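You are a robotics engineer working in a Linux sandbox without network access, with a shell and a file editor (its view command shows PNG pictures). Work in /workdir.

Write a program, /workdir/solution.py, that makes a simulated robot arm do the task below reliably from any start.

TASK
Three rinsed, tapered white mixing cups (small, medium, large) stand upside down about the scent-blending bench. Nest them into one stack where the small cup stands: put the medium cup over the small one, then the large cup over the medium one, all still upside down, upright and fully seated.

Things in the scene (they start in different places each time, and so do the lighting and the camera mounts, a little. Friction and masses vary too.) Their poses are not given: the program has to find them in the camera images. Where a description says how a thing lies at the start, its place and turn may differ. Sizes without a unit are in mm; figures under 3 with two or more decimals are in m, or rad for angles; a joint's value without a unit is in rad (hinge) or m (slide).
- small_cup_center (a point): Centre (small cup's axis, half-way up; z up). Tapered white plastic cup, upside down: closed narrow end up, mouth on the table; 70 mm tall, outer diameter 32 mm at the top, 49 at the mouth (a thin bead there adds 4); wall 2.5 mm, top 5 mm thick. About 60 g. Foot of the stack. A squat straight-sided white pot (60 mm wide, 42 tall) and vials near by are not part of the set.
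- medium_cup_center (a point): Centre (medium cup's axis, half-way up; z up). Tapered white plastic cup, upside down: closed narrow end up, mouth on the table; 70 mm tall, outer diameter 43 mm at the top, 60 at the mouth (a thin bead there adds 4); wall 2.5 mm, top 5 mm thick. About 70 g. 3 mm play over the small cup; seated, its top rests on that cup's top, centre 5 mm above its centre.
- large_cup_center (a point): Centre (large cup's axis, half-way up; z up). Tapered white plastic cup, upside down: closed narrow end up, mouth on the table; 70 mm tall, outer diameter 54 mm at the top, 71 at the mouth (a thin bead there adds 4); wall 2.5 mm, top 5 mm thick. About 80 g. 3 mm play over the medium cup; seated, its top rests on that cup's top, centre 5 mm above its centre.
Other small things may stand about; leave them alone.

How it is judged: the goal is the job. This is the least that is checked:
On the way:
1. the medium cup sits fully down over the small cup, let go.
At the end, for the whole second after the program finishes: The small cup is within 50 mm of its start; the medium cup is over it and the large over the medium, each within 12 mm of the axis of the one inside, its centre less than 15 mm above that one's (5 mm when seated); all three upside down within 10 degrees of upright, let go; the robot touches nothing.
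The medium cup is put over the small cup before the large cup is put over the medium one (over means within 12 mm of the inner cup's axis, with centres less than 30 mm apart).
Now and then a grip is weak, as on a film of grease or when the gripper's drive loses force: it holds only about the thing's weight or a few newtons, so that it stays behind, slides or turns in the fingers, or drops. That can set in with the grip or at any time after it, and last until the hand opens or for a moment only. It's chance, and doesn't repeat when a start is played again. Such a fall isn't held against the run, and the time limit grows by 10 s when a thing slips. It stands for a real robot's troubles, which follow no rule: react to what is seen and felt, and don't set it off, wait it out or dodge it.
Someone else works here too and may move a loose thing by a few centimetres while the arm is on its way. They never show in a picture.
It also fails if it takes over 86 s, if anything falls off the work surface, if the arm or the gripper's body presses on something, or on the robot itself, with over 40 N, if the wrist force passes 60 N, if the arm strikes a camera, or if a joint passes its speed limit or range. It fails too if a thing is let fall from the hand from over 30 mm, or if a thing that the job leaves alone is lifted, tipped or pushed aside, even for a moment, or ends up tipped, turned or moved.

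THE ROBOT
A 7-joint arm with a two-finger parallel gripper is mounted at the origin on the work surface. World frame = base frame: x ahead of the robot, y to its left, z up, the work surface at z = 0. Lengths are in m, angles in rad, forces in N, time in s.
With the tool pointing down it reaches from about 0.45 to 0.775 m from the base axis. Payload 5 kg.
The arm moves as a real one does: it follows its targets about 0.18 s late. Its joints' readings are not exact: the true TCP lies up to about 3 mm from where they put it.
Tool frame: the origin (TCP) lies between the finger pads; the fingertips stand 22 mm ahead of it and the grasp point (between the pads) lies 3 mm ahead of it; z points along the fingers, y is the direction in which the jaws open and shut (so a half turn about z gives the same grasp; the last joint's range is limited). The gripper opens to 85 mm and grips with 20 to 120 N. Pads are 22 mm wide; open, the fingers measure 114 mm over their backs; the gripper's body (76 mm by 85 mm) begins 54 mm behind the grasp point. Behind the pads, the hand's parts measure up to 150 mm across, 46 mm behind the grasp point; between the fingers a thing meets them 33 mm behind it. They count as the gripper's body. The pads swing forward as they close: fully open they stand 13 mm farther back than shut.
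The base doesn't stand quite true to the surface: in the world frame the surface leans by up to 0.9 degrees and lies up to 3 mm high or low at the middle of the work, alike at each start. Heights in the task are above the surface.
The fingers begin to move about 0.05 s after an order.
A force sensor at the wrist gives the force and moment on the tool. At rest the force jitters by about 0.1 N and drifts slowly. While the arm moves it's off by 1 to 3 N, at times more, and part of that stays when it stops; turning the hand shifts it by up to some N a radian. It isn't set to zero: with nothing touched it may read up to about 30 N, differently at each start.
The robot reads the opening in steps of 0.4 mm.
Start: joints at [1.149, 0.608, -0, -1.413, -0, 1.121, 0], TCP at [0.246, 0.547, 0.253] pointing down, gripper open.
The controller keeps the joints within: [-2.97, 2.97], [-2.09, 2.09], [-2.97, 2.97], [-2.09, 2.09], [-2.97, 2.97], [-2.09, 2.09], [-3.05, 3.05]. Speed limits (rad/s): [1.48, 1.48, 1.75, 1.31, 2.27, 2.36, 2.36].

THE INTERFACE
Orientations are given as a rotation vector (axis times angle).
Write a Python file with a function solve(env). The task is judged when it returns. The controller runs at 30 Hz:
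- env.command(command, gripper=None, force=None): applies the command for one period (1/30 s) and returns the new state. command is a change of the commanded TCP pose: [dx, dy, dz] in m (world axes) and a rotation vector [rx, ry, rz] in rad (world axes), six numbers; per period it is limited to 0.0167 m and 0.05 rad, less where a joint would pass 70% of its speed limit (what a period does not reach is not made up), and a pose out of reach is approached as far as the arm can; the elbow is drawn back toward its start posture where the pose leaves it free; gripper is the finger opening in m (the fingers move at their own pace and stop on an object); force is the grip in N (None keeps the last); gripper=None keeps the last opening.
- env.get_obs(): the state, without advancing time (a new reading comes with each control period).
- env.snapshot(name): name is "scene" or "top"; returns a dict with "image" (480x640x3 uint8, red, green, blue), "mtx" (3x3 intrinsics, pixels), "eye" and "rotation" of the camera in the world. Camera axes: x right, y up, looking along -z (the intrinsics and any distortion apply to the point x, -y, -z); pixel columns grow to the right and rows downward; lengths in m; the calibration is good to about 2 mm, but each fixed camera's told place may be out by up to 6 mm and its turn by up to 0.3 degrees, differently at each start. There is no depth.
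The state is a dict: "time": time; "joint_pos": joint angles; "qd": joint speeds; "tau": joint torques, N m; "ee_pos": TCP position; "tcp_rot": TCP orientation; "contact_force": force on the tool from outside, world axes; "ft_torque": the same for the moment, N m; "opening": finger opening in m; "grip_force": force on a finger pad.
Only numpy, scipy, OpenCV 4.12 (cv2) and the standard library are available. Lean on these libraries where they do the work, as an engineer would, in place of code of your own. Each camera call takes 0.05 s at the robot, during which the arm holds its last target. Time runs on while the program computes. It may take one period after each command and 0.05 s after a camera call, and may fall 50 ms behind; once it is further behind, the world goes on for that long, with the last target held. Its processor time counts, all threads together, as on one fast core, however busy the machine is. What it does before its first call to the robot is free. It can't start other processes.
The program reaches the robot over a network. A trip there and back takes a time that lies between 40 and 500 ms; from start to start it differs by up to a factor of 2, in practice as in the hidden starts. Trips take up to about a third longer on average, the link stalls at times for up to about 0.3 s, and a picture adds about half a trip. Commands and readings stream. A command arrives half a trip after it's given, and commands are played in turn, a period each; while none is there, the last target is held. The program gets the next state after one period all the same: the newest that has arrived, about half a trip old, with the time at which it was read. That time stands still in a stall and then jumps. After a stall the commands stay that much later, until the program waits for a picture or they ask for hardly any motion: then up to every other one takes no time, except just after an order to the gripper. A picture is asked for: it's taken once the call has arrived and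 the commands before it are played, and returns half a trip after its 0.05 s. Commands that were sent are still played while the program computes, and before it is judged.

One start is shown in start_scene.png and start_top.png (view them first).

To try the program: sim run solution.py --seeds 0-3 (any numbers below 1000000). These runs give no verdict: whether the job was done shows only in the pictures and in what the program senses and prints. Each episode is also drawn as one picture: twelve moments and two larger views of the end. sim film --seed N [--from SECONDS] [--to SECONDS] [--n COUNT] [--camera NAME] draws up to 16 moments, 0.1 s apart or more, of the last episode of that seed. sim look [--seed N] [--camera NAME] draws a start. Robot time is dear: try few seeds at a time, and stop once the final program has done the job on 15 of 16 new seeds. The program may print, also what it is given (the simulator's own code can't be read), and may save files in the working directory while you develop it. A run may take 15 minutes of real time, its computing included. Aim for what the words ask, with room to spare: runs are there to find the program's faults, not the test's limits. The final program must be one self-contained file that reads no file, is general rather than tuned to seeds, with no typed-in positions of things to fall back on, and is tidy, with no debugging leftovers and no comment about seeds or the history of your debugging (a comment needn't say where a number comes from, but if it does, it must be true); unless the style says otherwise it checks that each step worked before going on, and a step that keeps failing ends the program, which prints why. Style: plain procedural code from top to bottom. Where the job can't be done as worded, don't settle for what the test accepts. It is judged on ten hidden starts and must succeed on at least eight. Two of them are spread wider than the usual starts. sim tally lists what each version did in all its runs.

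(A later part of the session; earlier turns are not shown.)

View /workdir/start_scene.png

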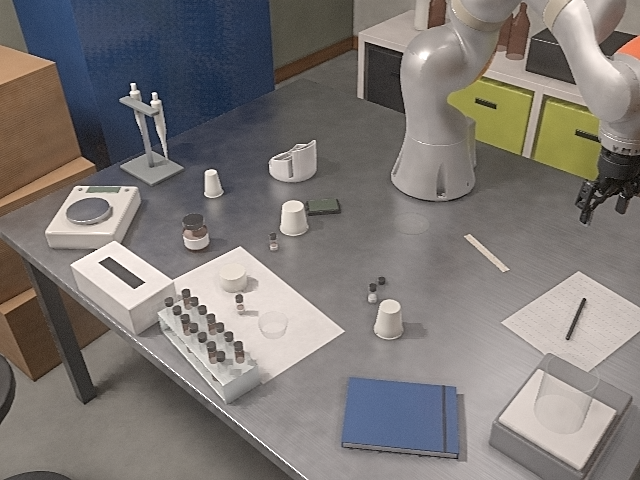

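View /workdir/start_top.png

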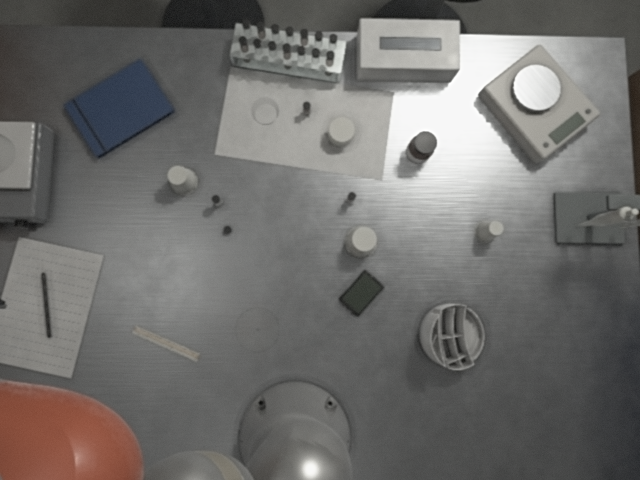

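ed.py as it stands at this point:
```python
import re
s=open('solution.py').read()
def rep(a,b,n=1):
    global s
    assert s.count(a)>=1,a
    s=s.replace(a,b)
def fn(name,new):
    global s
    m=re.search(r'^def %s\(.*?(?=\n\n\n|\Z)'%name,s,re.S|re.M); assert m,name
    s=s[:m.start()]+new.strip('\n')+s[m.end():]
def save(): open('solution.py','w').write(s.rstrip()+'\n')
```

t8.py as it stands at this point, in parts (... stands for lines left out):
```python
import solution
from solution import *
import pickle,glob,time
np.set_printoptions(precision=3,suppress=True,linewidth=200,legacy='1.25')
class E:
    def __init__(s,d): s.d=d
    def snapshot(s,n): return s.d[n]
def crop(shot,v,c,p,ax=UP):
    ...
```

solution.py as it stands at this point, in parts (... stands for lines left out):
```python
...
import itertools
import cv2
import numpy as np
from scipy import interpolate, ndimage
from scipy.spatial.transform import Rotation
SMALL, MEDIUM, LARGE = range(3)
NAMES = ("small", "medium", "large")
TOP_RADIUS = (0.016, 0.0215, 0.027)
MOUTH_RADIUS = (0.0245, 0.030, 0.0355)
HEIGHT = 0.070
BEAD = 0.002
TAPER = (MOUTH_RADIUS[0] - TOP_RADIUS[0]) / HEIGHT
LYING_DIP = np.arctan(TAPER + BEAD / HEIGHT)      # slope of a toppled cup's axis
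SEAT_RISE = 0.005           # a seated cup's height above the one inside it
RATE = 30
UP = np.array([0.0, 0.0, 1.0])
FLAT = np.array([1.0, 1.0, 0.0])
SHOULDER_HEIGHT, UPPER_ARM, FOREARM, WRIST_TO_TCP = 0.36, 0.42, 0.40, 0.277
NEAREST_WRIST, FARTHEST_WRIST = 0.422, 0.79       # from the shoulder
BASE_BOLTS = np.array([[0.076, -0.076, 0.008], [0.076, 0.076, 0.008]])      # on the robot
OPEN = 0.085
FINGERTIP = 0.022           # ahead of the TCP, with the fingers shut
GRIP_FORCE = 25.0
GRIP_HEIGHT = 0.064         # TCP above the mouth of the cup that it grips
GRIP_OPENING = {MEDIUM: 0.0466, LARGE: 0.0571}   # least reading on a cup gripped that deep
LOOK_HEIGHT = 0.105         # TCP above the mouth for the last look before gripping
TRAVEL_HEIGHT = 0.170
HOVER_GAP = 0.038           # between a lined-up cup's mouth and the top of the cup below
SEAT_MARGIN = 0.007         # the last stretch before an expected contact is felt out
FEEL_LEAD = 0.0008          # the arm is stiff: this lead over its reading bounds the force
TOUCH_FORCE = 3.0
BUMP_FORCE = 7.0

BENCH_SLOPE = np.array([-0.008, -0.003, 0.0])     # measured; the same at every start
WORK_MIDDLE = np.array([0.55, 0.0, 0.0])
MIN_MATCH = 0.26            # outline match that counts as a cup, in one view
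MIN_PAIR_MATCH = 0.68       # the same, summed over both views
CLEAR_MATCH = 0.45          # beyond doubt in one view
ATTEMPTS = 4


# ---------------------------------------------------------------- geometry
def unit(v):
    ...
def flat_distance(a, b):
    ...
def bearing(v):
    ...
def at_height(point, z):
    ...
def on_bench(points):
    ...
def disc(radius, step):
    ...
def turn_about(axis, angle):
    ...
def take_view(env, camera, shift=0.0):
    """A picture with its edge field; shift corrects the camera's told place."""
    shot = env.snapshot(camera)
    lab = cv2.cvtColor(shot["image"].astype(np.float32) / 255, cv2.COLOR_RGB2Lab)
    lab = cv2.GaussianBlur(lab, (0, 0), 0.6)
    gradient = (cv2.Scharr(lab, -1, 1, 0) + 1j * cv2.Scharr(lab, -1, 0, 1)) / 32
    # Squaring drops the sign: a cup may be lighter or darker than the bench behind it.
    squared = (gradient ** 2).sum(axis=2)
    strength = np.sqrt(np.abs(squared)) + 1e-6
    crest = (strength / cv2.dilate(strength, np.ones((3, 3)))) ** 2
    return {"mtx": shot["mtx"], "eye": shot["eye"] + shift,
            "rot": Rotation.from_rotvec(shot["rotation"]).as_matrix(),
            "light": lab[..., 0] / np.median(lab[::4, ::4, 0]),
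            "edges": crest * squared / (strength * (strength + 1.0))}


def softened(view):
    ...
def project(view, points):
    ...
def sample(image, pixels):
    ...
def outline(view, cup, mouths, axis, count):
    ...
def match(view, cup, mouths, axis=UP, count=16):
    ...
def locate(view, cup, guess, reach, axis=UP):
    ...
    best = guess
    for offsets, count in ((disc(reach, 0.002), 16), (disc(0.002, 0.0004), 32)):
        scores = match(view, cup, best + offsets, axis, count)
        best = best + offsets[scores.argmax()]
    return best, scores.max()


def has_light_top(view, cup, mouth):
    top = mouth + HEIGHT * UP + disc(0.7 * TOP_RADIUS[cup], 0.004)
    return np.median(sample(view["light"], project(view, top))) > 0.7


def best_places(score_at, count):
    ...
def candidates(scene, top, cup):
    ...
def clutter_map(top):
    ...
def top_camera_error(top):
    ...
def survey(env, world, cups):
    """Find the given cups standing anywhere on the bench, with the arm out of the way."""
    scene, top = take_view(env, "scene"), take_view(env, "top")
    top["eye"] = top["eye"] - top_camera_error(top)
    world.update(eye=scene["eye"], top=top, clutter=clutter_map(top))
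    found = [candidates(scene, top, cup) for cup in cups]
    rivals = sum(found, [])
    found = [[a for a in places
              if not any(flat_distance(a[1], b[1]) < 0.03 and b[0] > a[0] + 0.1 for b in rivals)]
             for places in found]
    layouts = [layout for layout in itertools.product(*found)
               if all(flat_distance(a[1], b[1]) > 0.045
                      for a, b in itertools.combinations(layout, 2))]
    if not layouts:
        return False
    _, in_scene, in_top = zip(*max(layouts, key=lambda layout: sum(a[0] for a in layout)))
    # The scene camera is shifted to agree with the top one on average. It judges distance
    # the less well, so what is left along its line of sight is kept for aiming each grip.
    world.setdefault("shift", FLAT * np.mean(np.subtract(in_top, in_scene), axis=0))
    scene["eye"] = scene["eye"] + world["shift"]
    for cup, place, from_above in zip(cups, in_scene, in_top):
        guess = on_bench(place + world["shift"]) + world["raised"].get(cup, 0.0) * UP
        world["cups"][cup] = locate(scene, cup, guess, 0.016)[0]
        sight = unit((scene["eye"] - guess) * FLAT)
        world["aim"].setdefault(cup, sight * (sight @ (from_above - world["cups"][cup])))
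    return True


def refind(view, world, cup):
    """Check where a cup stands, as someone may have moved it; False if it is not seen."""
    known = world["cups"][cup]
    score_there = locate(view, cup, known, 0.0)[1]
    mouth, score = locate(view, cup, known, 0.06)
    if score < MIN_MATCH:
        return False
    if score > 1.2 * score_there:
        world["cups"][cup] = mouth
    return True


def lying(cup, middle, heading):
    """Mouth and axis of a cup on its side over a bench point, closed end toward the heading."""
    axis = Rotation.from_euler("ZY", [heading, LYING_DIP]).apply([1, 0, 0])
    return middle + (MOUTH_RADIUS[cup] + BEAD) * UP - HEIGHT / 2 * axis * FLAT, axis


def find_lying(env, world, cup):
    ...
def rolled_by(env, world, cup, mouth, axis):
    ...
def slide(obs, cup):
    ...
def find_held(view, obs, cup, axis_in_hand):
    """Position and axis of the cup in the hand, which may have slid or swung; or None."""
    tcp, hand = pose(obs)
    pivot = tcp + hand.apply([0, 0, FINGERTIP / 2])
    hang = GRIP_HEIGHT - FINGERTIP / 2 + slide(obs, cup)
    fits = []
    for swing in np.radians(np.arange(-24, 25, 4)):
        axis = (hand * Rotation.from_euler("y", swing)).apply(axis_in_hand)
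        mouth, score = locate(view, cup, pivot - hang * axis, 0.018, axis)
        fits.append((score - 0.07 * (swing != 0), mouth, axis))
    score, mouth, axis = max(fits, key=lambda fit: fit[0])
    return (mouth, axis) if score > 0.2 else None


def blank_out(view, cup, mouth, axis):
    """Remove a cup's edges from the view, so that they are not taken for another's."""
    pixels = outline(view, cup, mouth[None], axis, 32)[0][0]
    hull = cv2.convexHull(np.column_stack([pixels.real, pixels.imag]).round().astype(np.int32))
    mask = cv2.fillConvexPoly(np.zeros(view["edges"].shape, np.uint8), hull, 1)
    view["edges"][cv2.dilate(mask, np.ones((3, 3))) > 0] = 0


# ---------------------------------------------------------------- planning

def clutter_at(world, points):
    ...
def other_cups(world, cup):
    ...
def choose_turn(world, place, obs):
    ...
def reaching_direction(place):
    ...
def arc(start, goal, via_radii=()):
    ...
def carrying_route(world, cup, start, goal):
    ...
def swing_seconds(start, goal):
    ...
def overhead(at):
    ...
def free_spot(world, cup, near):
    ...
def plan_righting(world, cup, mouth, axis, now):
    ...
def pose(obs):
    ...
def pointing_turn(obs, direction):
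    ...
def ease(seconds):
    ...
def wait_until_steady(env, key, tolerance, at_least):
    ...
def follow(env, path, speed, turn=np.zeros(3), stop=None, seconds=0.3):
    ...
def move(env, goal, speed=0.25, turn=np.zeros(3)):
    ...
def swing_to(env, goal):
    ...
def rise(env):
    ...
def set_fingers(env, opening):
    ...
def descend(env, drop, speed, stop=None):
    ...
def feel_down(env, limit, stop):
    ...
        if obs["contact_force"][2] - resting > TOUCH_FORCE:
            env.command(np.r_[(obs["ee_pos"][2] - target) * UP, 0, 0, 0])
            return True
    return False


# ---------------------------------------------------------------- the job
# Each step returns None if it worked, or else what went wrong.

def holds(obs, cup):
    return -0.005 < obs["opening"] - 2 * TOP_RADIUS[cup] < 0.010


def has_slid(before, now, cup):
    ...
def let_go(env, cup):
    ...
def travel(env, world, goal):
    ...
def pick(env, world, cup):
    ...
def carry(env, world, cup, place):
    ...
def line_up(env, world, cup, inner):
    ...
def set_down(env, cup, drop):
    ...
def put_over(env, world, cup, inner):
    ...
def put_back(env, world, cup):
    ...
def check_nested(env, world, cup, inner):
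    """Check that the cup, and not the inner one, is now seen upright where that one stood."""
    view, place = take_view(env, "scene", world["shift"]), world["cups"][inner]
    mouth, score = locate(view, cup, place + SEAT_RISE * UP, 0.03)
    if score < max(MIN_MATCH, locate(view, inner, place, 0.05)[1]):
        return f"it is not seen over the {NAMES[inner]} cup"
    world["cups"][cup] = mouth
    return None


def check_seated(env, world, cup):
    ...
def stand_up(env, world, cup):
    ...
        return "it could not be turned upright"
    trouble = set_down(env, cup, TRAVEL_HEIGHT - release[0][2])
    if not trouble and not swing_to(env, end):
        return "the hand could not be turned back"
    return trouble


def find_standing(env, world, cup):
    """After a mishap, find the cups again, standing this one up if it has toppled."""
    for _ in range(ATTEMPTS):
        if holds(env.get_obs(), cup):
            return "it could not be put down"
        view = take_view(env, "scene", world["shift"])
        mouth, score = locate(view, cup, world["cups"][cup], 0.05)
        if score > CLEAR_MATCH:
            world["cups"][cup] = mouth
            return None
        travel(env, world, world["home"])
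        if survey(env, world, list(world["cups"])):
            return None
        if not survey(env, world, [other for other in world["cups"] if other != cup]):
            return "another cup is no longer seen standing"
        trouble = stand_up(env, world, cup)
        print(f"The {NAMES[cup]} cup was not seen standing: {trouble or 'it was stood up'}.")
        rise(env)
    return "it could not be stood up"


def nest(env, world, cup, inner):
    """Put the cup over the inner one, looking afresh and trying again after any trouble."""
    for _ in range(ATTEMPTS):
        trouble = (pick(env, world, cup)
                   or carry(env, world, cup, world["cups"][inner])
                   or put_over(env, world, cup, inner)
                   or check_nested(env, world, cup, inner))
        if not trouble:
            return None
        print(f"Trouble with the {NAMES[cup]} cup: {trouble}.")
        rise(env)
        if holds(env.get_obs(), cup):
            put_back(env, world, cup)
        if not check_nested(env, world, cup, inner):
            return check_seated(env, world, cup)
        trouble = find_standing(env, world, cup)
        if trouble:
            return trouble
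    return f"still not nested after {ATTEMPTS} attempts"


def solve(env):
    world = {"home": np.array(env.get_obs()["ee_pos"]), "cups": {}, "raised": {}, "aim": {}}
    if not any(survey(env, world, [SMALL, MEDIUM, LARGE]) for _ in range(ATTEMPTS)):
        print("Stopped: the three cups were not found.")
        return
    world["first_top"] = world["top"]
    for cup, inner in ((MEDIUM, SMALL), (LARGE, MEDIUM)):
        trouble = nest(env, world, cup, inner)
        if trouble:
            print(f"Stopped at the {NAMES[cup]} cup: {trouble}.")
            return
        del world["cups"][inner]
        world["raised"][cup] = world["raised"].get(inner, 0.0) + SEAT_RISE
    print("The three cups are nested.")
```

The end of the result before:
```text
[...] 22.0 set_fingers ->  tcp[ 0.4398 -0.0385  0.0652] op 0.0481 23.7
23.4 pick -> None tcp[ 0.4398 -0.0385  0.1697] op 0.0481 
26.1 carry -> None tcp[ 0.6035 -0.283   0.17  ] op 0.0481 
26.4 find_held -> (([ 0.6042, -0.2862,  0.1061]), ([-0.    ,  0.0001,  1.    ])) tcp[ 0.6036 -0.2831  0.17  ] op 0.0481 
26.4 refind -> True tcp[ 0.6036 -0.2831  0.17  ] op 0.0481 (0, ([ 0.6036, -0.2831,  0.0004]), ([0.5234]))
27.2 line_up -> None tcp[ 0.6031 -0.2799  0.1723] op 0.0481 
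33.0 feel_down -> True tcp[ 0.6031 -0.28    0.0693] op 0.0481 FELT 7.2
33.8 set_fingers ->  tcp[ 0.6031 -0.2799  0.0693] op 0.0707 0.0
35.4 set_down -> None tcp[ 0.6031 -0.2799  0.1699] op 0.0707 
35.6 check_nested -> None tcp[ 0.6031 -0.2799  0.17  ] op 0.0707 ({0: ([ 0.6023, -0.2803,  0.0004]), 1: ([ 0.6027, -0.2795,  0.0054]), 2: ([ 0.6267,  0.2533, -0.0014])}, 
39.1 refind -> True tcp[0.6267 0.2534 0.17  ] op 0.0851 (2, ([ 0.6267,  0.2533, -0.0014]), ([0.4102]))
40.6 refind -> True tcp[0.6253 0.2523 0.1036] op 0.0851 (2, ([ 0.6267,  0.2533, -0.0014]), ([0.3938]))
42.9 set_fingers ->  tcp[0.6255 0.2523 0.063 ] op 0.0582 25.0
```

```bash
cd /workdir; sim run solution.py --seeds 100-107 | tee runA.txt | grep -v drawn; sim tally | tail -2; cat > ends.py <<'E'
import cv2,sys,re,numpy as np
I=[]
for f in re.findall(r'/workdir/pics/\S+',open(sys.argv[1]).read()):
    im=cv2.imread(f); a=cv2.resize(im[:225,:300],(600,450))[120:400,80:560]; b=im[675:,600:][120:400,80:560]
    c=np.hstack([a,b]); cv2.putText(c,f[-7:-4],(5,20),0,.7,(0,255,255),2); I.append(c)
cv2.imwrite('o.png',np.vstack([np.hstack(I[i:i+2]) for i in range(0,len(I),2)]))
E
python3 ends.py runA.txt
```

View /workdir/o.png

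```text
seed 100: ran (43.03 s, 1.48 s of it while the program computed)
  peaks (forces smoothed over 0.04 s; joint_speed as a share of its limit): {'wrist_N': 13.77, 'joint_speed': 0.47}
  printed:
    The three cups are nested.
seed 101: ran (41.35 s, 1.54 s of it while the program computed)
  peaks (forces smoothed over 0.04 s; joint_speed as a share of its limit): {'wrist_N': 16.12, 'joint_speed': 0.56}
  printed:
    The three cups are nested.
seed 102: ran (40.65 s, 1.49 s of it while the program computed)
  peaks (forces smoothed over 0.04 s; joint_speed as a share of its limit): {'wrist_N': 14.68, 'joint_speed': 0.46}; upsets: ['medium_cup was moved 26 mm at 2.4 s']
  printed:
    The three cups are nested.
seed 103: stopped at 86.00 s: out of time (86.0 s, 2.08 s of it while the program computed)
  peaks (forces smoothed over 0.04 s; joint_speed as a share of its limit): {'wrist_N': 12.09, 'joint_speed': 0.47}; upsets: ['medium_cup was moved 18 mm at 4.4 s']
  printed:
    Trouble with the medium cup, still in hand: the small cup is no longer where it was.
    Trouble with the medium cup, still in hand: the small cup is no longer where it was.
    Trouble with the medium cup: the small cup is no longer where it was.
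    Trouble with the medium cup, still in hand: the small cup is no longer where it was.
    Trouble with the medium cup, still in hand: the small cup is no longer where it was.
    Trouble with the medium cup: the small cup is no longer where it was.
    Trouble with the medium cup, still in hand: the small cup is no longer where it was.
    Trouble with the medium cup, still in hand: the small cup is no longer where it was.
    Trouble with the medium cup: the small cup is no longer where it was.
seed 104: ran (42.91 s, 1.57 s of it while the program computed)
  peaks (forces smoothed over 0.04 s; joint_speed as a share of its limit): {'wrist_N': 17.82, 'joint_speed': 0.62}
  printed:
    The three cups are nested.
seed 105: ran (43.78 s, 1.44 s of it while the program computed)
  peaks (forces smoothed over 0.04 s; joint_speed as a share of its limit): {'wrist_N': 18.0, 'joint_speed': 0.5}; upsets: ['medium_cup was moved 29 mm at 4.4 s']
  printed:
    The three cups are nested.
seed 106: ran (46.88 s, 1.62 s of it while the program computed)
  peaks (forces smoothed over 0.04 s; joint_speed as a share of its limit): {'wrist_N': 13.37, 'joint_speed': 0.63}
  printed:
    The three cups are nested.
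seed 107: ran (49.68 s, 2.42 s of it while the program computed)
  peaks (forces smoothed over 0.04 s; joint_speed as a share of its limit): {'wrist_N': 16.37, 'joint_speed': 0.56}
  printed:
    Trouble with the medium cup: it is no longer where it was.
    The three cups are nested.
8 run
version 11, devnear.py: 1 runs, on seeds 4; peak wrist force 18 N, highest fall 0 mm, largest shift of a thing to be left alone 0 mm
version 12, solution.py as it stands: 8 runs, on seeds 100-107; peak wrist force 18 N, highest fall 0 mm, largest shift of a thing to be left alone 0 mm
```

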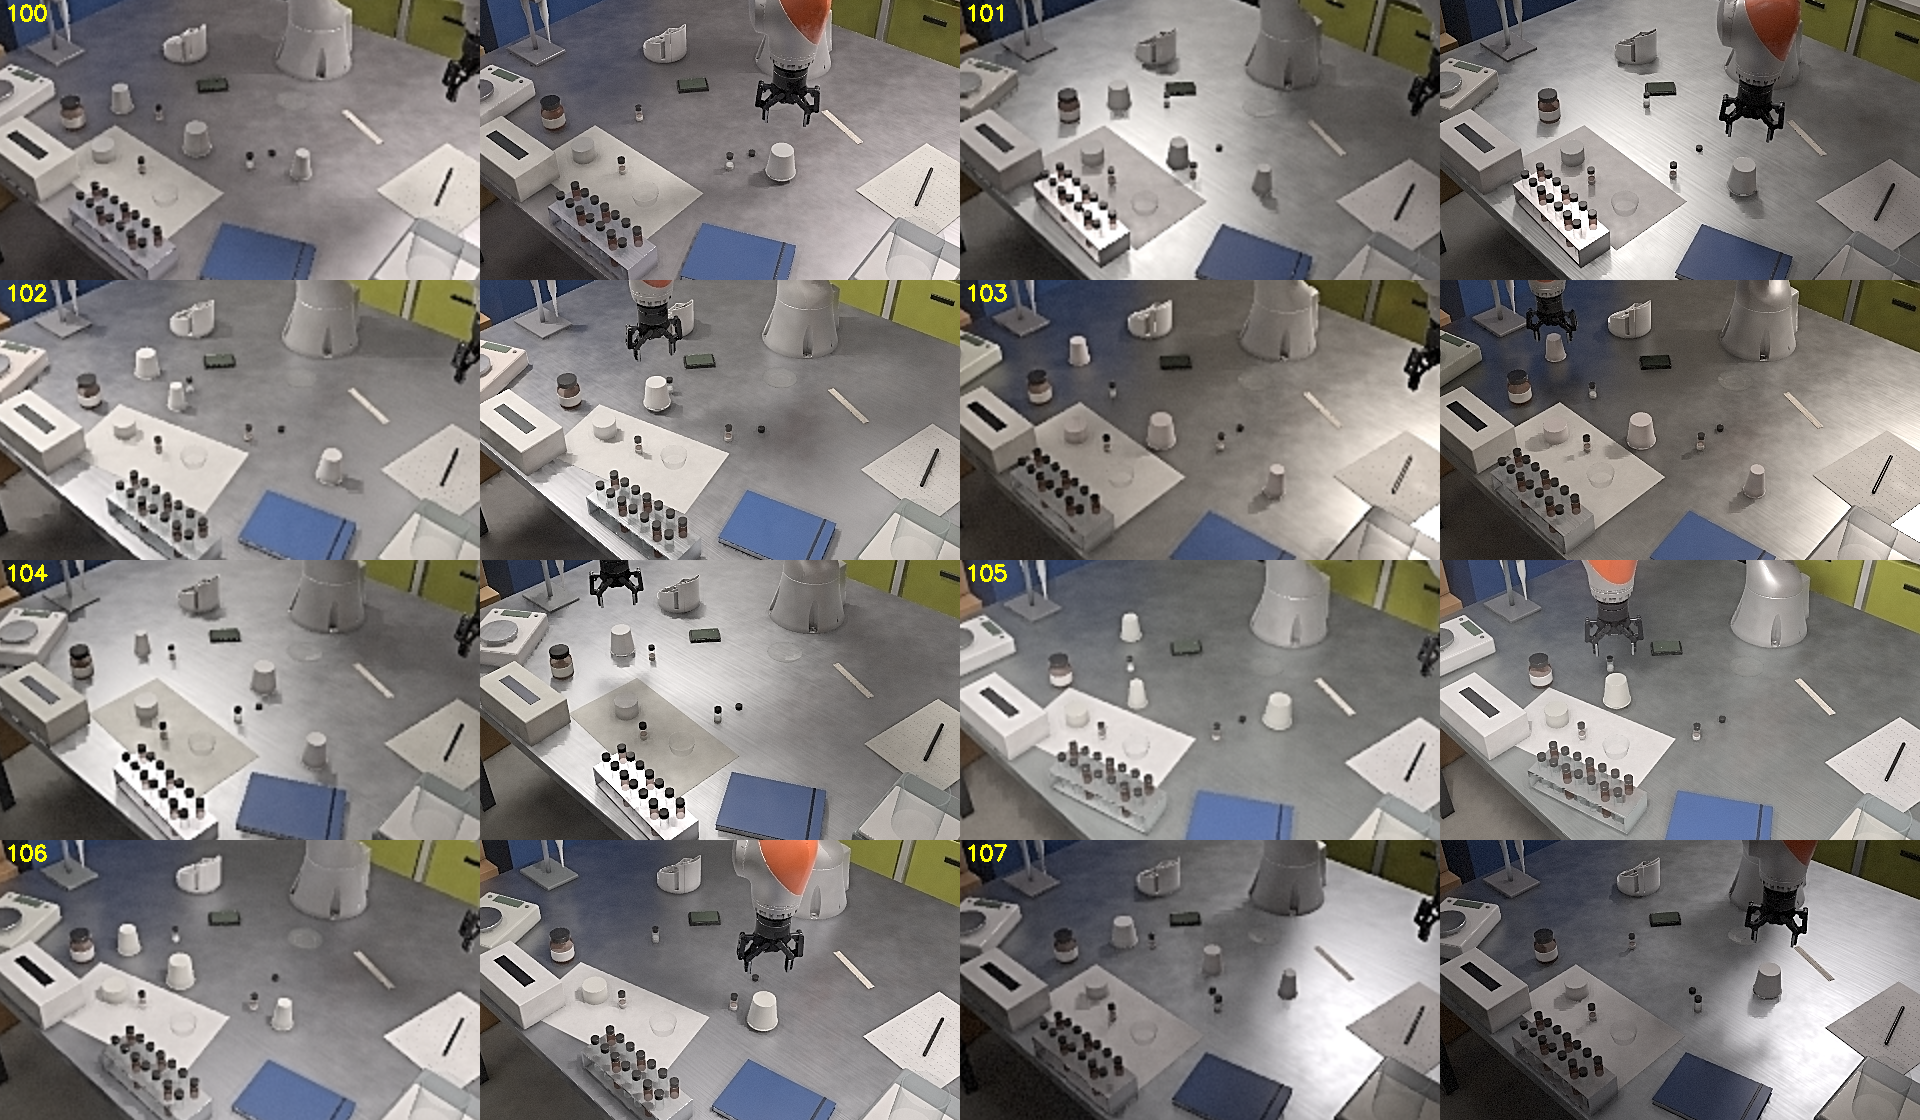

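```bash
cd /workdir; cp data/old/* data/; cat > short.txt <<'E'
def nest(env,world,cup,inner):
    return pick(env,world,cup) or carry(env,world,cup,world['cups'][inner]) or line_up(env,world,cup,inner) or 'ok'
E
cat solution.py short.txt trace.txt > devshort.py; sim run devshort.py --seeds 103,107 | grep -E "Stopped|tag"; cat > t13.py <<'E'
from solution import *
import pickle,glob
np.set_printoptions(precision=2,suppress=True,linewidth=200,legacy='1.25')
class E:
    def __init__(s,d): s.d=d
    def snapshot(s,n): return s.d
R=[];d=disc(.06,.0015);nd=np.linalg.norm(d,axis=1)
for f in sorted(glob.glob('data/r_*.pkl')):
    shots,log,ev=pickle.load(open(f,'rb'))
    for i,(n,k,r,o,w,a) in enumerate(ev):
        if n!='refind': continue
        v=take_view(E(shots[k][2]),'scene',w['shift']); c=a[0]
        if ev[i-1][0]=='find_held':
            if o['ee_pos'][2]<.165: continue
            blank_out(v,c+1,*ev[i-1][2])
        s=match(v,c,w['cups'][c]+d,count=32); px=outline(v,c,w['cups'][c][None],UP,16)[0][0];m=px.mean(); x0,y0=int(m.real)-38,int(m.imag)-60
        im=cv2.resize(shots[k][2]['image'][y0:y0+100,x0:x0+76,::-1],None,fx=5,fy=5,interpolation=cv2.INTER_CUBIC)
        for q in px[::2]: cv2.circle(im,(int((q.real-x0+.5)*5),int((q.imag-y0+.5)*5)),1,(0,0,255),-1)
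        R.append((s[nd<.003].max(),s[nd>.007].max(),s[nd>.015].max(),s[nd>.03].max(),f,c,r,im))
R.sort(key=lambda x:x[0])
for x in R[:10]: print(np.array(x[:4]),x[4:7])
A=np.array([x[:4] for x in R]); print(len(A),np.percentile(A,[5,50,95,100],axis=0),np.percentile(A/A[:,:1],[50,95,100],axis=0))
cv2.imwrite('o.png',np.hstack([x[-1] for x in R[:5]]))
E
python3 t13.py
```

View /workdir/o.png

```text
    Stopped at the medium cup: the small cup is no longer where it was.
    tag 51947 []
    Stopped at the medium cup: it is no longer where it was.
    tag 65386 []
[0.2  0.24 0.24 0.24] ('data/r_51947.pkl', 0, False)
[0.24 0.17 0.16 0.15] ('data/r_65386.pkl', 1, False)
[0.36 0.23 0.22 0.1 ] ('data/r_63683.pkl', 0, True)
[0.36 0.32 0.29 0.16] ('data/r_79503.pkl', 1, True)
[0.37 0.24 0.17 0.17] ('data/r_01964.pkl', 1, True)
[0.39 0.26 0.2  0.12] ('data/r_63683.pkl', 1, True)
[0.39 0.25 0.25 0.24] ('data/r_87476.pkl', 0, True)
[0.4  0.24 0.23 0.2 ] ('data/r_23268.pkl', 1, True)
[0.4  0.26 0.25 0.22] ('data/r_23268.pkl', 1, True)
[0.4  0.23 0.21 0.15] ('data/r_23268.pkl', 2, True)
73 [[0.37 0.22 0.16 0.11]
 [0.55 0.28 0.22 0.15]
 [0.65 0.36 0.28 0.24]
 [0.67 0.41 0.31 0.26]] [[1.   0.56 0.41 0.28]
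 [1.   0.7  0.64 0.53]
 [1.   1.2  1.2  1.2 ]]
```

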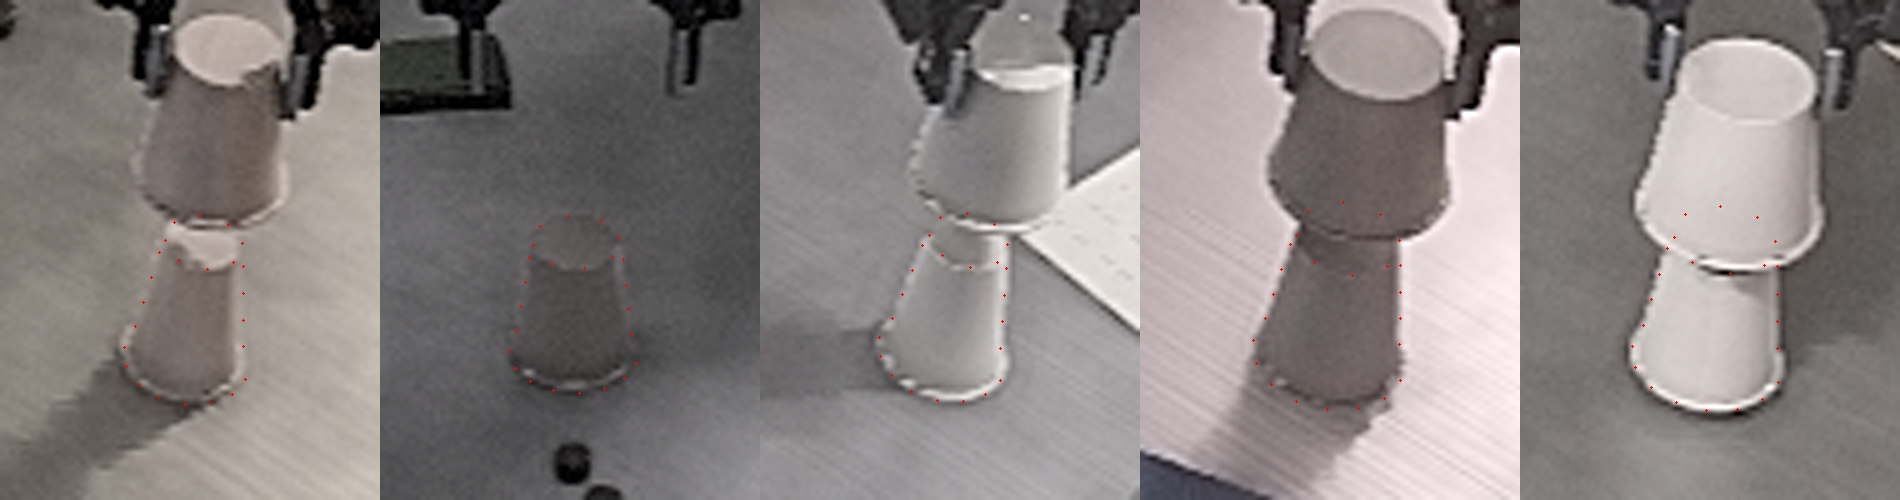

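```bash
cd /workdir; cat > t14.py <<'E'
from solution import *
import pickle,glob
np.set_printoptions(precision=2,suppress=True,linewidth=200,legacy='1.25')
class E:
    def __init__(s,d): s.d=d
    def snapshot(s,n): return s.d
def sil(view,cup,mouth,axis,k):
    p=outline(view,cup,mouth[None],axis,32)[0][0]; h=cv2.convexHull(np.c_[p.real,p.imag].round().astype(np.int32))
    return cv2.dilate(cv2.fillConvexPoly(np.zeros((480,640),np.uint8),h,1),np.ones((k,k)))>0
def slopes(im):
    L=cv2.GaussianBlur(cv2.cvtColor(im.astype(np.float32)/255,cv2.COLOR_RGB2Lab),(0,0),.6)[...,0]
    g=(cv2.Scharr(L,-1,1,0)+1j*cv2.Scharr(L,-1,0,1))/32; return g/(abs(g)+1.5)
R=[];N=[];d=disc(.06,.002);nd=np.linalg.norm(d,axis=1)
for f in sorted(glob.glob('data/r_*.pkl')):
    shots,log,ev=pickle.load(open(f,'rb')); w0=ev[0][4]; v0=take_view(E(shots[0][2]),'scene',w0['shift']); T={c:(v0,shots[0][2],w0['cups'][c]) for c in range(3)}
    for i,(n,k,r,o,w,a) in enumerate(ev):
        if n in('check_nested','is_nested') and r in(None,True): T[a[0]]=(take_view(E(shots[k][2]),'scene',w['shift']),shots[k][2],w['cups'][a[0]])
        if n!='refind': continue
        v=take_view(E(shots[k][2]),'scene',w['shift']); c=a[0]; G=slopes(shots[k][2]['image'])
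        if ev[i-1][0]=='find_held':
            if o['ee_pos'][2]<.165: continue
            blank_out(v,c+1,*ev[i-1][2]); G[sil(v,c+1,*ev[i-1][2],3)]=0
        p=w['cups'][c]; s=match(v,c,p+d); tv,ts,tp=T[c]; m=sil(tv,c,tp,UP,3); y,x=np.nonzero(m); t=slopes(ts['image'])[m]
        px=x+1j*y-project(tv,tp+.035*UP)+project(v,p+d+.035*UP)[:,None]
        l=(sample(G,px)*np.conj(t)).real.sum(1)/(abs(t)**2).sum()
        R.append([[q[nd<.003].max(),q[nd>.008].max(),q[nd>.016].max()] for q in(s,l,(s+l)/2)]); N.append((f,c,round(o['time'],1)))
R=np.array(R)
for i in np.argsort(R[:,2,0])[:10]: print(N[i],*R[i])
print(np.percentile(R[:,:,1]/R[:,:,0],[50,95,100],axis=0)); print(R[:,:,2].max(0))
E
python3 t14.py
```

```text
('data/r_79503.pkl', 2, 64.0) [0.62 0.3  0.25] [-0.01  0.24  0.14] [0.27 0.18 0.13]
('data/r_79503.pkl', 2, 65.3) [0.61 0.31 0.25] [-0.01  0.23  0.15] [0.27 0.17 0.12]
('data/r_55217.pkl', 2, 42.5) [0.39 0.21 0.14] [0.25 0.27 0.24] [0.3  0.23 0.16]
('data/r_55217.pkl', 2, 41.0) [0.5  0.26 0.16] [0.25 0.3  0.29] [0.35 0.28 0.17]
('data/r_65386.pkl', 1, 4.3) [0.24 0.17 0.17] [0.51 0.19 0.19] [0.36 0.16 0.15]
('data/r_93534.pkl', 1, 46.6) [0.53 0.25 0.17] [0.31 0.32 0.17] [0.4  0.26 0.16]
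('data/r_79503.pkl', 1, 71.0) [0.37 0.33 0.27] [0.46 0.45 0.35] [0.4  0.39 0.3 ]
('data/r_93534.pkl', 1, 45.3) [0.58 0.27 0.19] [0.32 0.29 0.18] [0.42 0.25 0.17]
('data/r_51947.pkl', 0, 17.0) [0.19 0.22 0.22] [0.75 0.3  0.2 ] [0.47 0.19 0.14]
('data/r_63683.pkl', 1, 38.3) [0.37 0.26 0.22] [0.64 0.31 0.27] [0.5  0.24 0.2 ]
[[0.51 0.46 0.47]
 [0.7  0.94 0.66]
 [1.18 1.21 0.98]]
[0.31 0.5  0.37]
```

```bash
cd /workdir; cat > e8.py <<'E'
from ed import *
rep('''            "edges": crest''','''            "shading": gradient[..., 0] / (np.abs(gradient[..., 0]) + 1.5),
            "edges": crest''')
rep('def has_light_top','''def silhouette(view, cup, mouth, axis=UP):
    pixels = outline(view, cup, mouth[None], axis, 32)[0][0]
    hull = cv2.convexHull(np.column_stack([pixels.real, pixels.imag]).round().astype(np.int32))
    mask = cv2.fillConvexPoly(np.zeros(view["edges"].shape, np.uint8), hull, 1)
    return cv2.dilate(mask, np.ones((3, 3))) > 0


def note_cup(view, world, cup, mouth):
    """Remember where a cup stands and how it looks there."""
    rows, columns = np.nonzero(silhouette(view, cup, mouth))
    shading = view["shading"][rows, columns]
    world["cups"][cup] = mouth
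    world["looks"][cup] = (columns + 1j * rows - project(view, mouth + HEIGHT / 2 * UP),
                           np.conj(shading) / np.sum(np.abs(shading) ** 2))


def recognise(view, world, cup, mouths):
    """The mean of the outline match and the likeness to the cup as noted, at each position."""
    pixels, weights = world["looks"][cup]
    centres = project(view, mouths + HEIGHT / 2 * UP)
    likeness = (sample(view["shading"], centres[:, None] + pixels) * weights).real.sum(axis=1)
    return (likeness + match(view, cup, mouths)) / 2


def has_light_top''')
rep('world["cups"][cup] = locate(scene, cup, guess, 0.016)[0]','note_cup(scene, world, cup, locate(scene, cup, guess, 0.016)[0])')
fn('refind','''
def refind(view, world, cup):
    """Check where a cup stands, as someone may have moved it; False if it is not seen."""
    mouth = world["cups"][cup]
    score_there = recognise(view, world, cup, mouth + disc(0.002, 0.0005)).max()
    for offsets in (disc(0.06, 0.002), disc(0.002, 0.0005)):
        scores = recognise(view, world, cup, mouth + offsets)
        mouth = mouth + offsets[scores.argmax()]
    if scores.max() < MIN_MATCH:
        return False
    if scores.max() > 1.2 * score_there:
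        world["cups"][cup] = mouth
    return True
''')
fn('blank_out','''
def blank_out(view, cup, mouth, axis):
    """Remove a cup from the view, so that its edges are not taken for another's."""
    mask = silhouette(view, cup, mouth, axis)
    view["edges"][mask] = view["shading"][mask] = 0
''')
rep('MIN_MATCH = 0.26            # outline match','MIN_MATCH = 0.25            # match')
rep('hang * axis, 0.018','hang * axis, 0.014');rep('score > 0.2 else','score > 0.17 else')
rep('''cup"
    world["cups"][cup] = mouth
''','''cup"
    note_cup(view, world, cup, mouth)
''')
fn('find_standing','''
def still_stands(env, world, cup):
    """Whether the cup is clearly seen standing near the place where it last stood."""
    view = take_view(env, "scene", world["shift"])
    mouth, score = locate(view, cup, world["cups"][cup], 0.05)
    if score > CLEAR_MATCH:
        note_cup(view, world, cup, mouth)
    return score > CLEAR_MATCH


def find_standing(env, world, cup):
    """With the arm parked, find the cups again, standing this one up if it has toppled."""
    for _ in range(ATTEMPTS):
        if survey(env, world, list(world["cups"])):
            return None
        if not survey(env, world, [other for other in world["cups"] if other != cup]):
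            return "another cup is no longer seen standing"
        trouble = stand_up(env, world, cup)
        print(f"The {NAMES[cup]} cup was not seen standing: {trouble or 'it was stood up'}.")
        if holds(env.get_obs(), cup):
            return "it could not be put down"
        rise(env)
        if not trouble and still_stands(env, world, cup):
            return None
        travel(env, world, world["home"])
    return "it could not be stood up"
''')
rep('''        if not check_nested(env, world, cup, inner):
            return check_seated(env, world, cup)
''','''        if holds(env.get_obs(), cup):
            return "it could not be put down"
        if still_stands(env, world, cup):
            continue
        travel(env, world, world["home"])
        if check_nested(env, world, cup, inner) is None:
            return check_seated(env, world, cup)
''')
rep('''    world = {"home": np.array(env.get_obs()["ee_pos"]), "cups": {}, "raised": {}, "aim": {}}''','''    world = {"home": np.array(env.get_obs()["ee_pos"]),
             "cups": {}, "looks": {}, "raised": {}, "aim": {}}''')
save()
E
python3 e8.py; python3 -c "import solution"; sim run solution.py --seeds 103,107 | grep -v drawn
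```

```text
seed 103: ran (47.32 s, 2.82 s of it while the program computed)
  peaks (forces smoothed over 0.04 s; joint_speed as a share of its limit): {'wrist_N': 12.11, 'joint_speed': 0.47}; upsets: ['medium_cup was moved 18 mm at 4.4 s']
  printed:
    The three cups are nested.
seed 107: ran (41.48 s, 2.6 s of it while the program computed)
  peaks (forces smoothed over 0.04 s; joint_speed as a share of its limit): {'wrist_N': 15.33, 'joint_speed': 0.57}
  printed:
    The three cups are nested.
2 run
```

```bash
cd /workdir; cat > e9.py <<'E'
from ed import *
rep('''    if score > CLEAR_MATCH:
        note_cup(view, world, cup, mouth)
    return score > CLEAR_MATCH''','''    if score < CLEAR_MATCH or not has_light_top(view, cup, mouth):
        return False
    note_cup(view, world, cup, mouth)
    return True''')
rep('# Each step returns None if it worked, or else what went wrong.','# A step that can fail returns None if it worked, or else what went wrong.')
save()
E
python3 e9.py; cat solution.py trace.txt drop.txt > devdrop.py; sim run devdrop.py --seeds 5,10 | grep -v drawn
```

```text
seed 5: ran (49.67 s, 2.71 s of it while the program computed)
  peaks (forces smoothed over 0.04 s; joint_speed as a share of its limit): {'wrist_N': 14.06, 'joint_speed': 0.48}
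  printed:
    Trouble with the large cup: it is not seen in the hand.
    The three cups are nested.
    tag 25473 [' 7.1', ' 6.8']
seed 10: ran (82.34 s, 6.77 s of it while the program computed)
  peaks (forces smoothed over 0.04 s; joint_speed as a share of its limit): {'wrist_N': 13.64, 'joint_speed': 0.69}
  printed:
    Trouble with the medium cup: it slipped out on the way.
    The medium cup was not seen standing: it was stood up.
    The three cups are nested.
    tag 93534 [' 5.6', ' 6.6', ' 6.7']
2 run
```

```bash
cd /workdir; sim run solution.py --seeds 200-207 | tee runB.txt | grep -v -E "drawn|printed"; sim tally | tail -1; python3 ends.py runB.txt
```

View /workdir/o.png

```text
seed 200: ran (44.88 s, 2.49 s of it while the program computed)
  peaks (forces smoothed over 0.04 s; joint_speed as a share of its limit): {'wrist_N': 14.42, 'joint_speed': 0.47}
    The three cups are nested.
seed 201: ran (40.82 s, 2.65 s of it while the program computed)
  peaks (forces smoothed over 0.04 s; joint_speed as a share of its limit): {'wrist_N': 15.54, 'joint_speed': 0.39}
    The three cups are nested.
seed 202: ran (42.24 s, 2.48 s of it while the program computed)
  peaks (forces smoothed over 0.04 s; joint_speed as a share of its limit): {'wrist_N': 16.27, 'joint_speed': 0.46}
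    The three cups are nested.
seed 203: ran (44.57 s, 2.62 s of it while the program computed)
  peaks (forces smoothed over 0.04 s; joint_speed as a share of its limit): {'wrist_N': 14.89, 'joint_speed': 0.5}; upsets: ['medium_cup was moved 23 mm at 3.1 s']
    The three cups are nested.
seed 204: ran (44.01 s, 2.81 s of it while the program computed)
  peaks (forces smoothed over 0.04 s; joint_speed as a share of its limit): {'wrist_N': 12.42, 'joint_speed': 0.55}
    The three cups are nested.
seed 205: ran (47.38 s, 2.67 s of it while the program computed)
  peaks (forces smoothed over 0.04 s; joint_speed as a share of its limit): {'wrist_N': 15.49, 'joint_speed': 0.47}; upsets: ['medium_cup was moved 21 mm at 4.5 s']
    The three cups are nested.
seed 206: ran (60.63 s, 2.83 s of it while the program computed)
  peaks (forces smoothed over 0.04 s; joint_speed as a share of its limit): {'wrist_N': 15.34, 'joint_speed': 0.49}; upsets: ['medium_cup was moved 22 mm at 5.1 s']
    Trouble with the medium cup: it is not seen over the small cup.
    The three cups are nested.
seed 207: ran (43.54 s, 2.54 s of it while the program computed)
  peaks (forces smoothed over 0.04 s; joint_speed as a share of its limit): {'wrist_N': 12.96, 'joint_speed': 0.54}; upsets: ['medium_cup was moved 16 mm at 2.8 s']
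    The three cups are nested.
8 run
version 16, solution.py as it stands: 8 runs, on seeds 200-207; peak wrist force 16 N, highest fall 0 mm, largest shift of a thing to be left alone 1 mm
```

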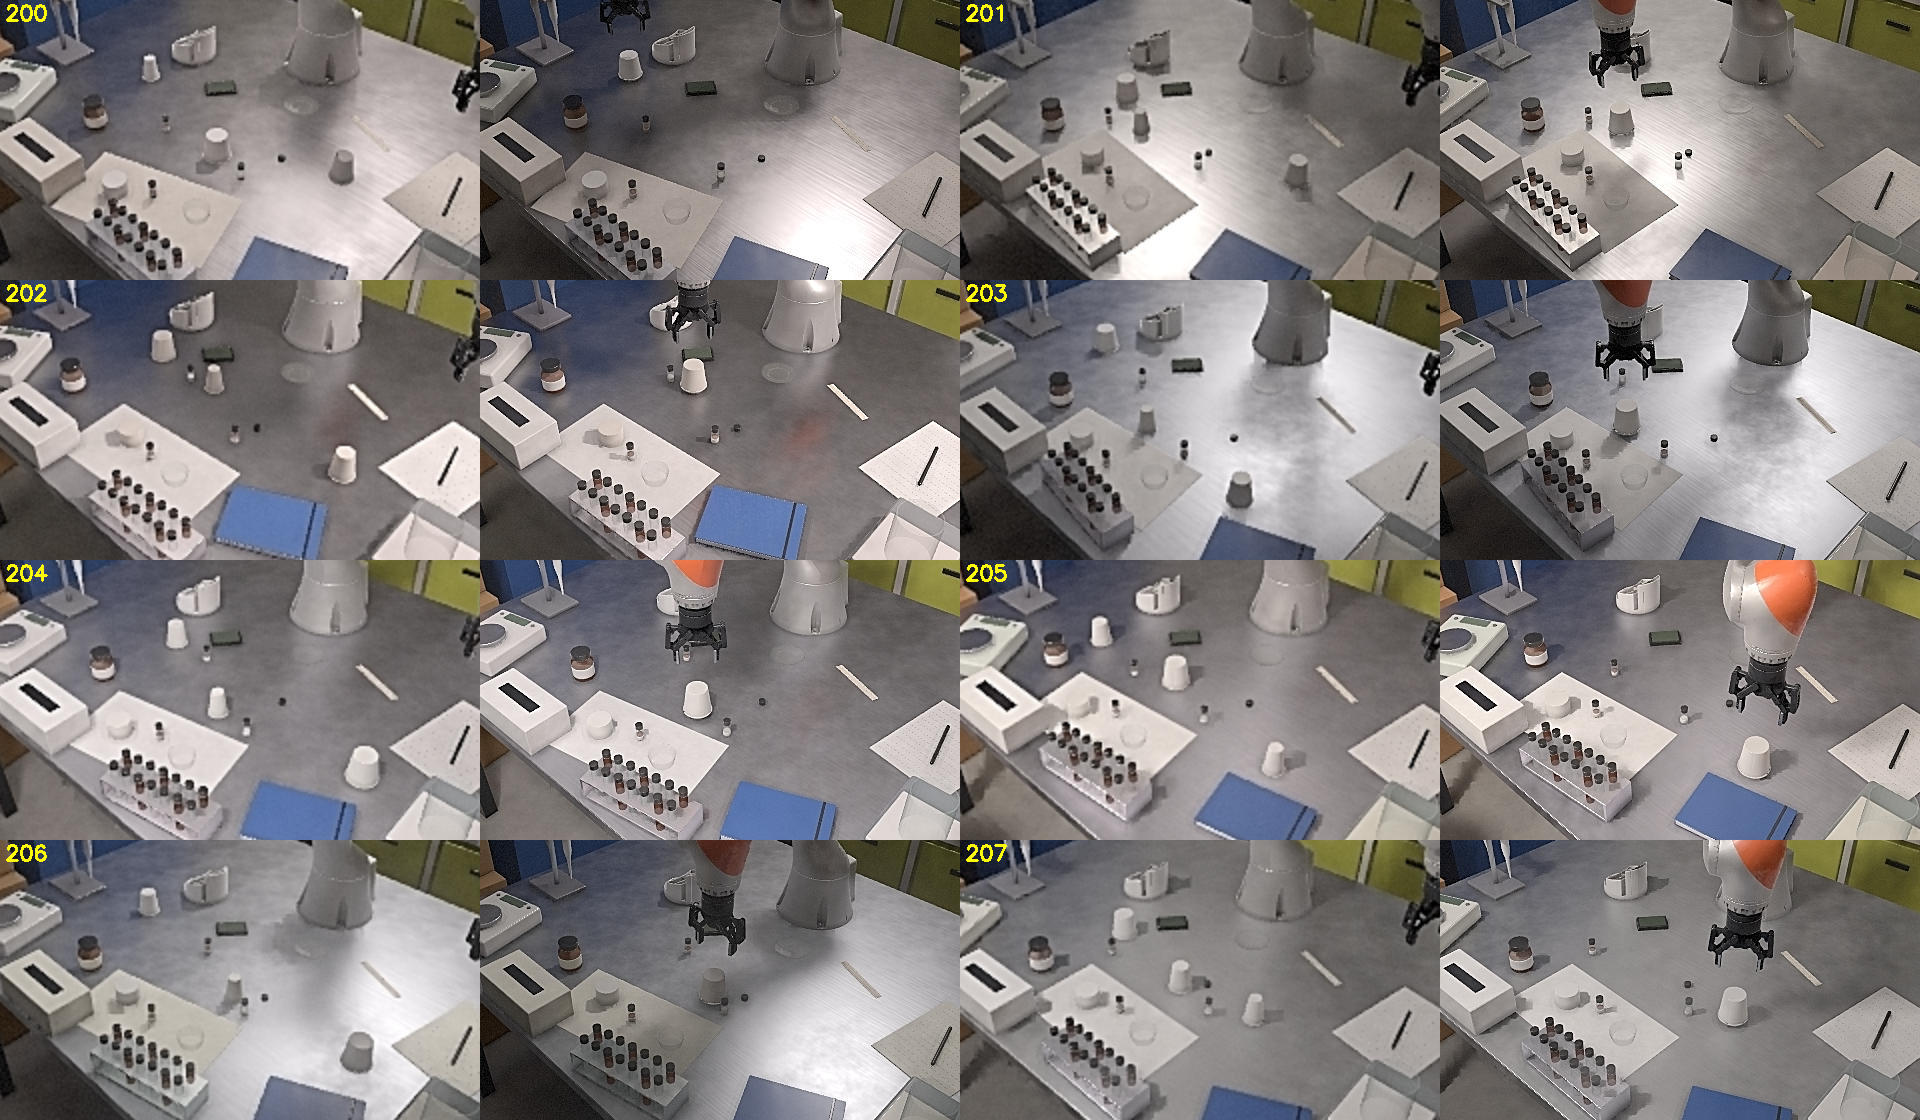

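```bash
cd /workdir; sim run solution.py --seeds 208-215 | tee runC.txt | grep -v -E "drawn|printed"; sim tally | tail -5; python3 ends.py runC.txt; awk 'length>100' solution.py; grep -n -E "open\(|pickle|seed|#" solution.py; for f in $(grep -oP '^def \K\w+' solution.py); do [ $(grep -cw $f solution.py) -lt 2 ] && echo once: $f; done; true
```

View /workdir/o.png

```text
seed 208: ran (43.73 s, 2.67 s of it while the program computed)
  peaks (forces smoothed over 0.04 s; joint_speed as a share of its limit): {'wrist_N': 13.75, 'joint_speed': 0.52}
    The three cups are nested.
seed 209: ran (50.28 s, 2.56 s of it while the program computed)
  peaks (forces smoothed over 0.04 s; joint_speed as a share of its limit): {'wrist_N': 12.76, 'joint_speed': 0.56}
    The three cups are nested.
seed 210: ran (45.96 s, 2.68 s of it while the program computed)
  peaks (forces smoothed over 0.04 s; joint_speed as a share of its limit): {'wrist_N': 17.48, 'joint_speed': 0.68}; upsets: ['medium_cup was moved 23 mm at 4.2 s']
    The three cups are nested.
seed 211: ran (43.73 s, 2.64 s of it while the program computed)
  peaks (forces smoothed over 0.04 s; joint_speed as a share of its limit): {'wrist_N': 15.68, 'joint_speed': 0.53}; upsets: ['medium_cup was moved 22 mm at 2.8 s']
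    The three cups are nested.
seed 212: ran (42.69 s, 2.65 s of it while the program computed)
  peaks (forces smoothed over 0.04 s; joint_speed as a share of its limit): {'wrist_N': 14.56, 'joint_speed': 0.6}
    The three cups are nested.
seed 213: ran (44.75 s, 2.69 s of it while the program computed)
  peaks (forces smoothed over 0.04 s; joint_speed as a share of its limit): {'wrist_N': 12.95, 'joint_speed': 0.52}
    The three cups are nested.
seed 214: ran (49.43 s, 2.48 s of it while the program computed)
  peaks (forces smoothed over 0.04 s; joint_speed as a share of its limit): {'wrist_N': 17.86, 'joint_speed': 0.58}; upsets: ['medium_cup was moved 24 mm at 3.1 s']
    The three cups are nested.
seed 215: ran (64.53 s, 3.6 s of it while the program computed)
  peaks (forces smoothed over 0.04 s; joint_speed as a share of its limit): {'wrist_N': 15.04, 'joint_speed': 0.39}; upsets: ['medium_cup was moved 25 mm at 2.5 s']
    Trouble with the medium cup: it slipped as it was lifted.
    Trouble with the medium cup: it slipped as it was lifted.
    The three cups are nested.
8 run
version 12, solution.py: 8 runs, on seeds 100-107; peak wrist force 18 N, highest fall 0 mm, largest shift of a thing to be left alone 0 mm
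version 13, devshort.py: 2 runs, on seeds 103,107; peak wrist force 8 N, highest fall 0 mm, largest shift of a thing to be left alone 0 mm
version 14, solution.py: 2 runs, on seeds 103,107; peak wrist force 15 N, highest fall 0 mm, largest shift of a thing to be left alone 0 mm
version 15, devdrop.py: 2 runs, on seeds 5,10; peak wrist force 14 N, highest fall 71 mm, largest shift of a thing to be left alone 20 mm
version 16, solution.py as it stands: 16 runs, on seeds 200-215; peak wrist force 18 N, highest fall 0 mm, largest shift of a thing to be left alone 1 mm
21:LYING_DIP = np.arctan(TAPER + BEAD / HEIGHT)      # slope of a toppled cup's axis
22:SEAT_RISE = 0.005           # a seated cup's height above the one inside it
28:NEAREST_WRIST, FARTHEST_WRIST = 0.422, 0.79       # from the shoulder
29:BASE_BOLTS = np.array([[0.076, -0.076, 0.008], [0.076, 0.076, 0.008]])      # on the robot
31:FINGERTIP = 0.022           # ahead of the TCP, with the fingers shut
33:GRIP_HEIGHT = 0.064         # TCP above the mouth of the cup that it grips
34:GRIP_OPENING = {MEDIUM: 0.0466, LARGE: 0.0571}   # least reading on a cup gripped that deep
35:LOOK_HEIGHT = 0.105         # TCP above the mouth for the last look before gripping
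37:HOVER_GAP = 0.038           # between a lined-up cup's mouth and the top of the cup below
38:SEAT_MARGIN = 0.007         # the last stretch before an expected contact is felt out
39:FEEL_LEAD = 0.0008          # the arm is stiff: this lead over its reading bounds the force
43:BENCH_SLOPE = np.array([-0.008, -0.003, 0.0])     # measured; the same at every start
45:MIN_MATCH = 0.25            # match that counts as a cup, in one view
46:MIN_PAIR_MATCH = 0.68       # the same, summed over both views
47:CLEAR_MATCH = 0.45          # beyond doubt in one view
51:# ---------------------------------------------------------------- geometry
84:# ---------------------------------------------------------------- vision
92:    # Squaring drops the sign: a cup may be lighter or darker than the bench behind it.
243:    # The scene camera is shifted to agree with the top one on average. It judges distance
244:    # the less well, so what is left along its line of sight is kept for aiming each grip.
327:# ---------------------------------------------------------------- planning
429:        return None     # a dark cap or lid is where a finger would have to go
458:# ---------------------------------------------------------------- motion
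561:# ---------------------------------------------------------------- the job
562:# A step that can fail returns None if it worked, or else what went wrong.
636:            # The jaws centre the cup, so an offset seen along them is the camera's error.
once: solve
```

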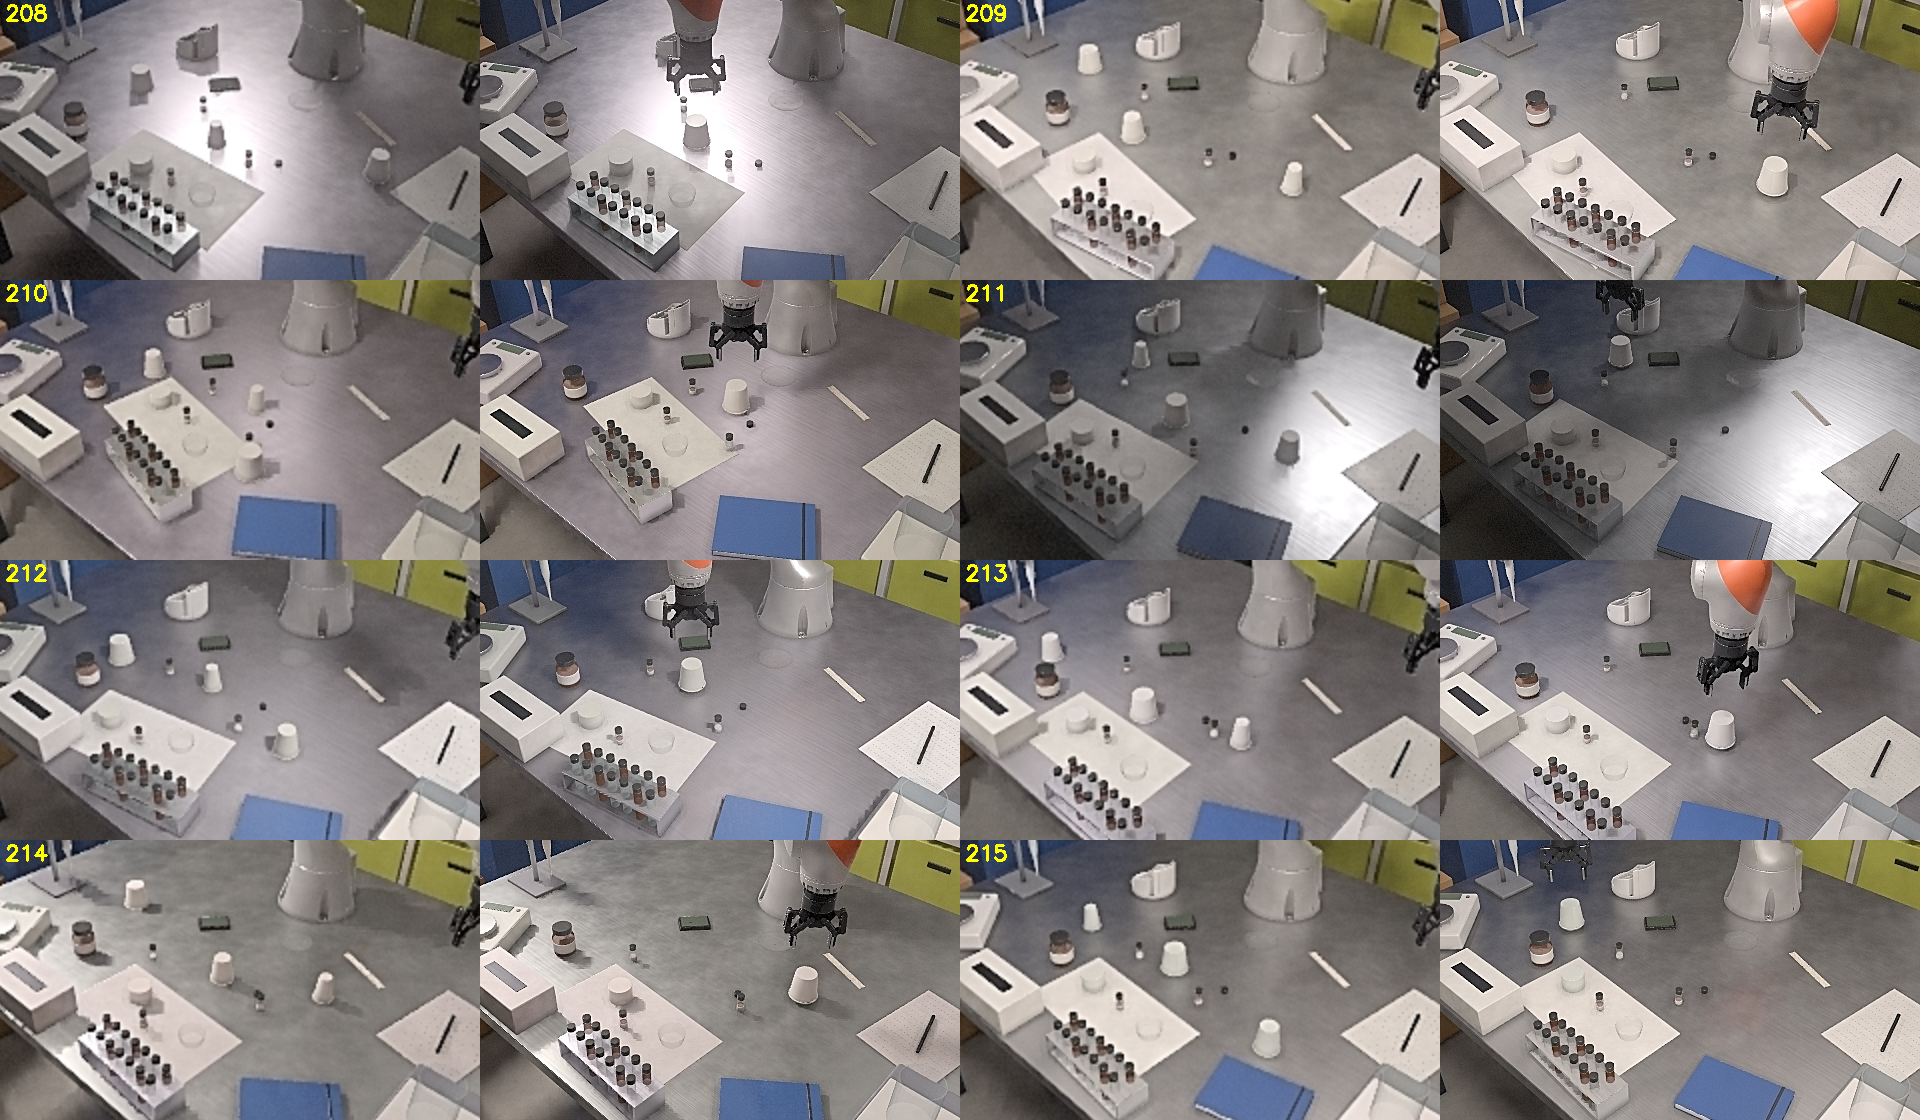

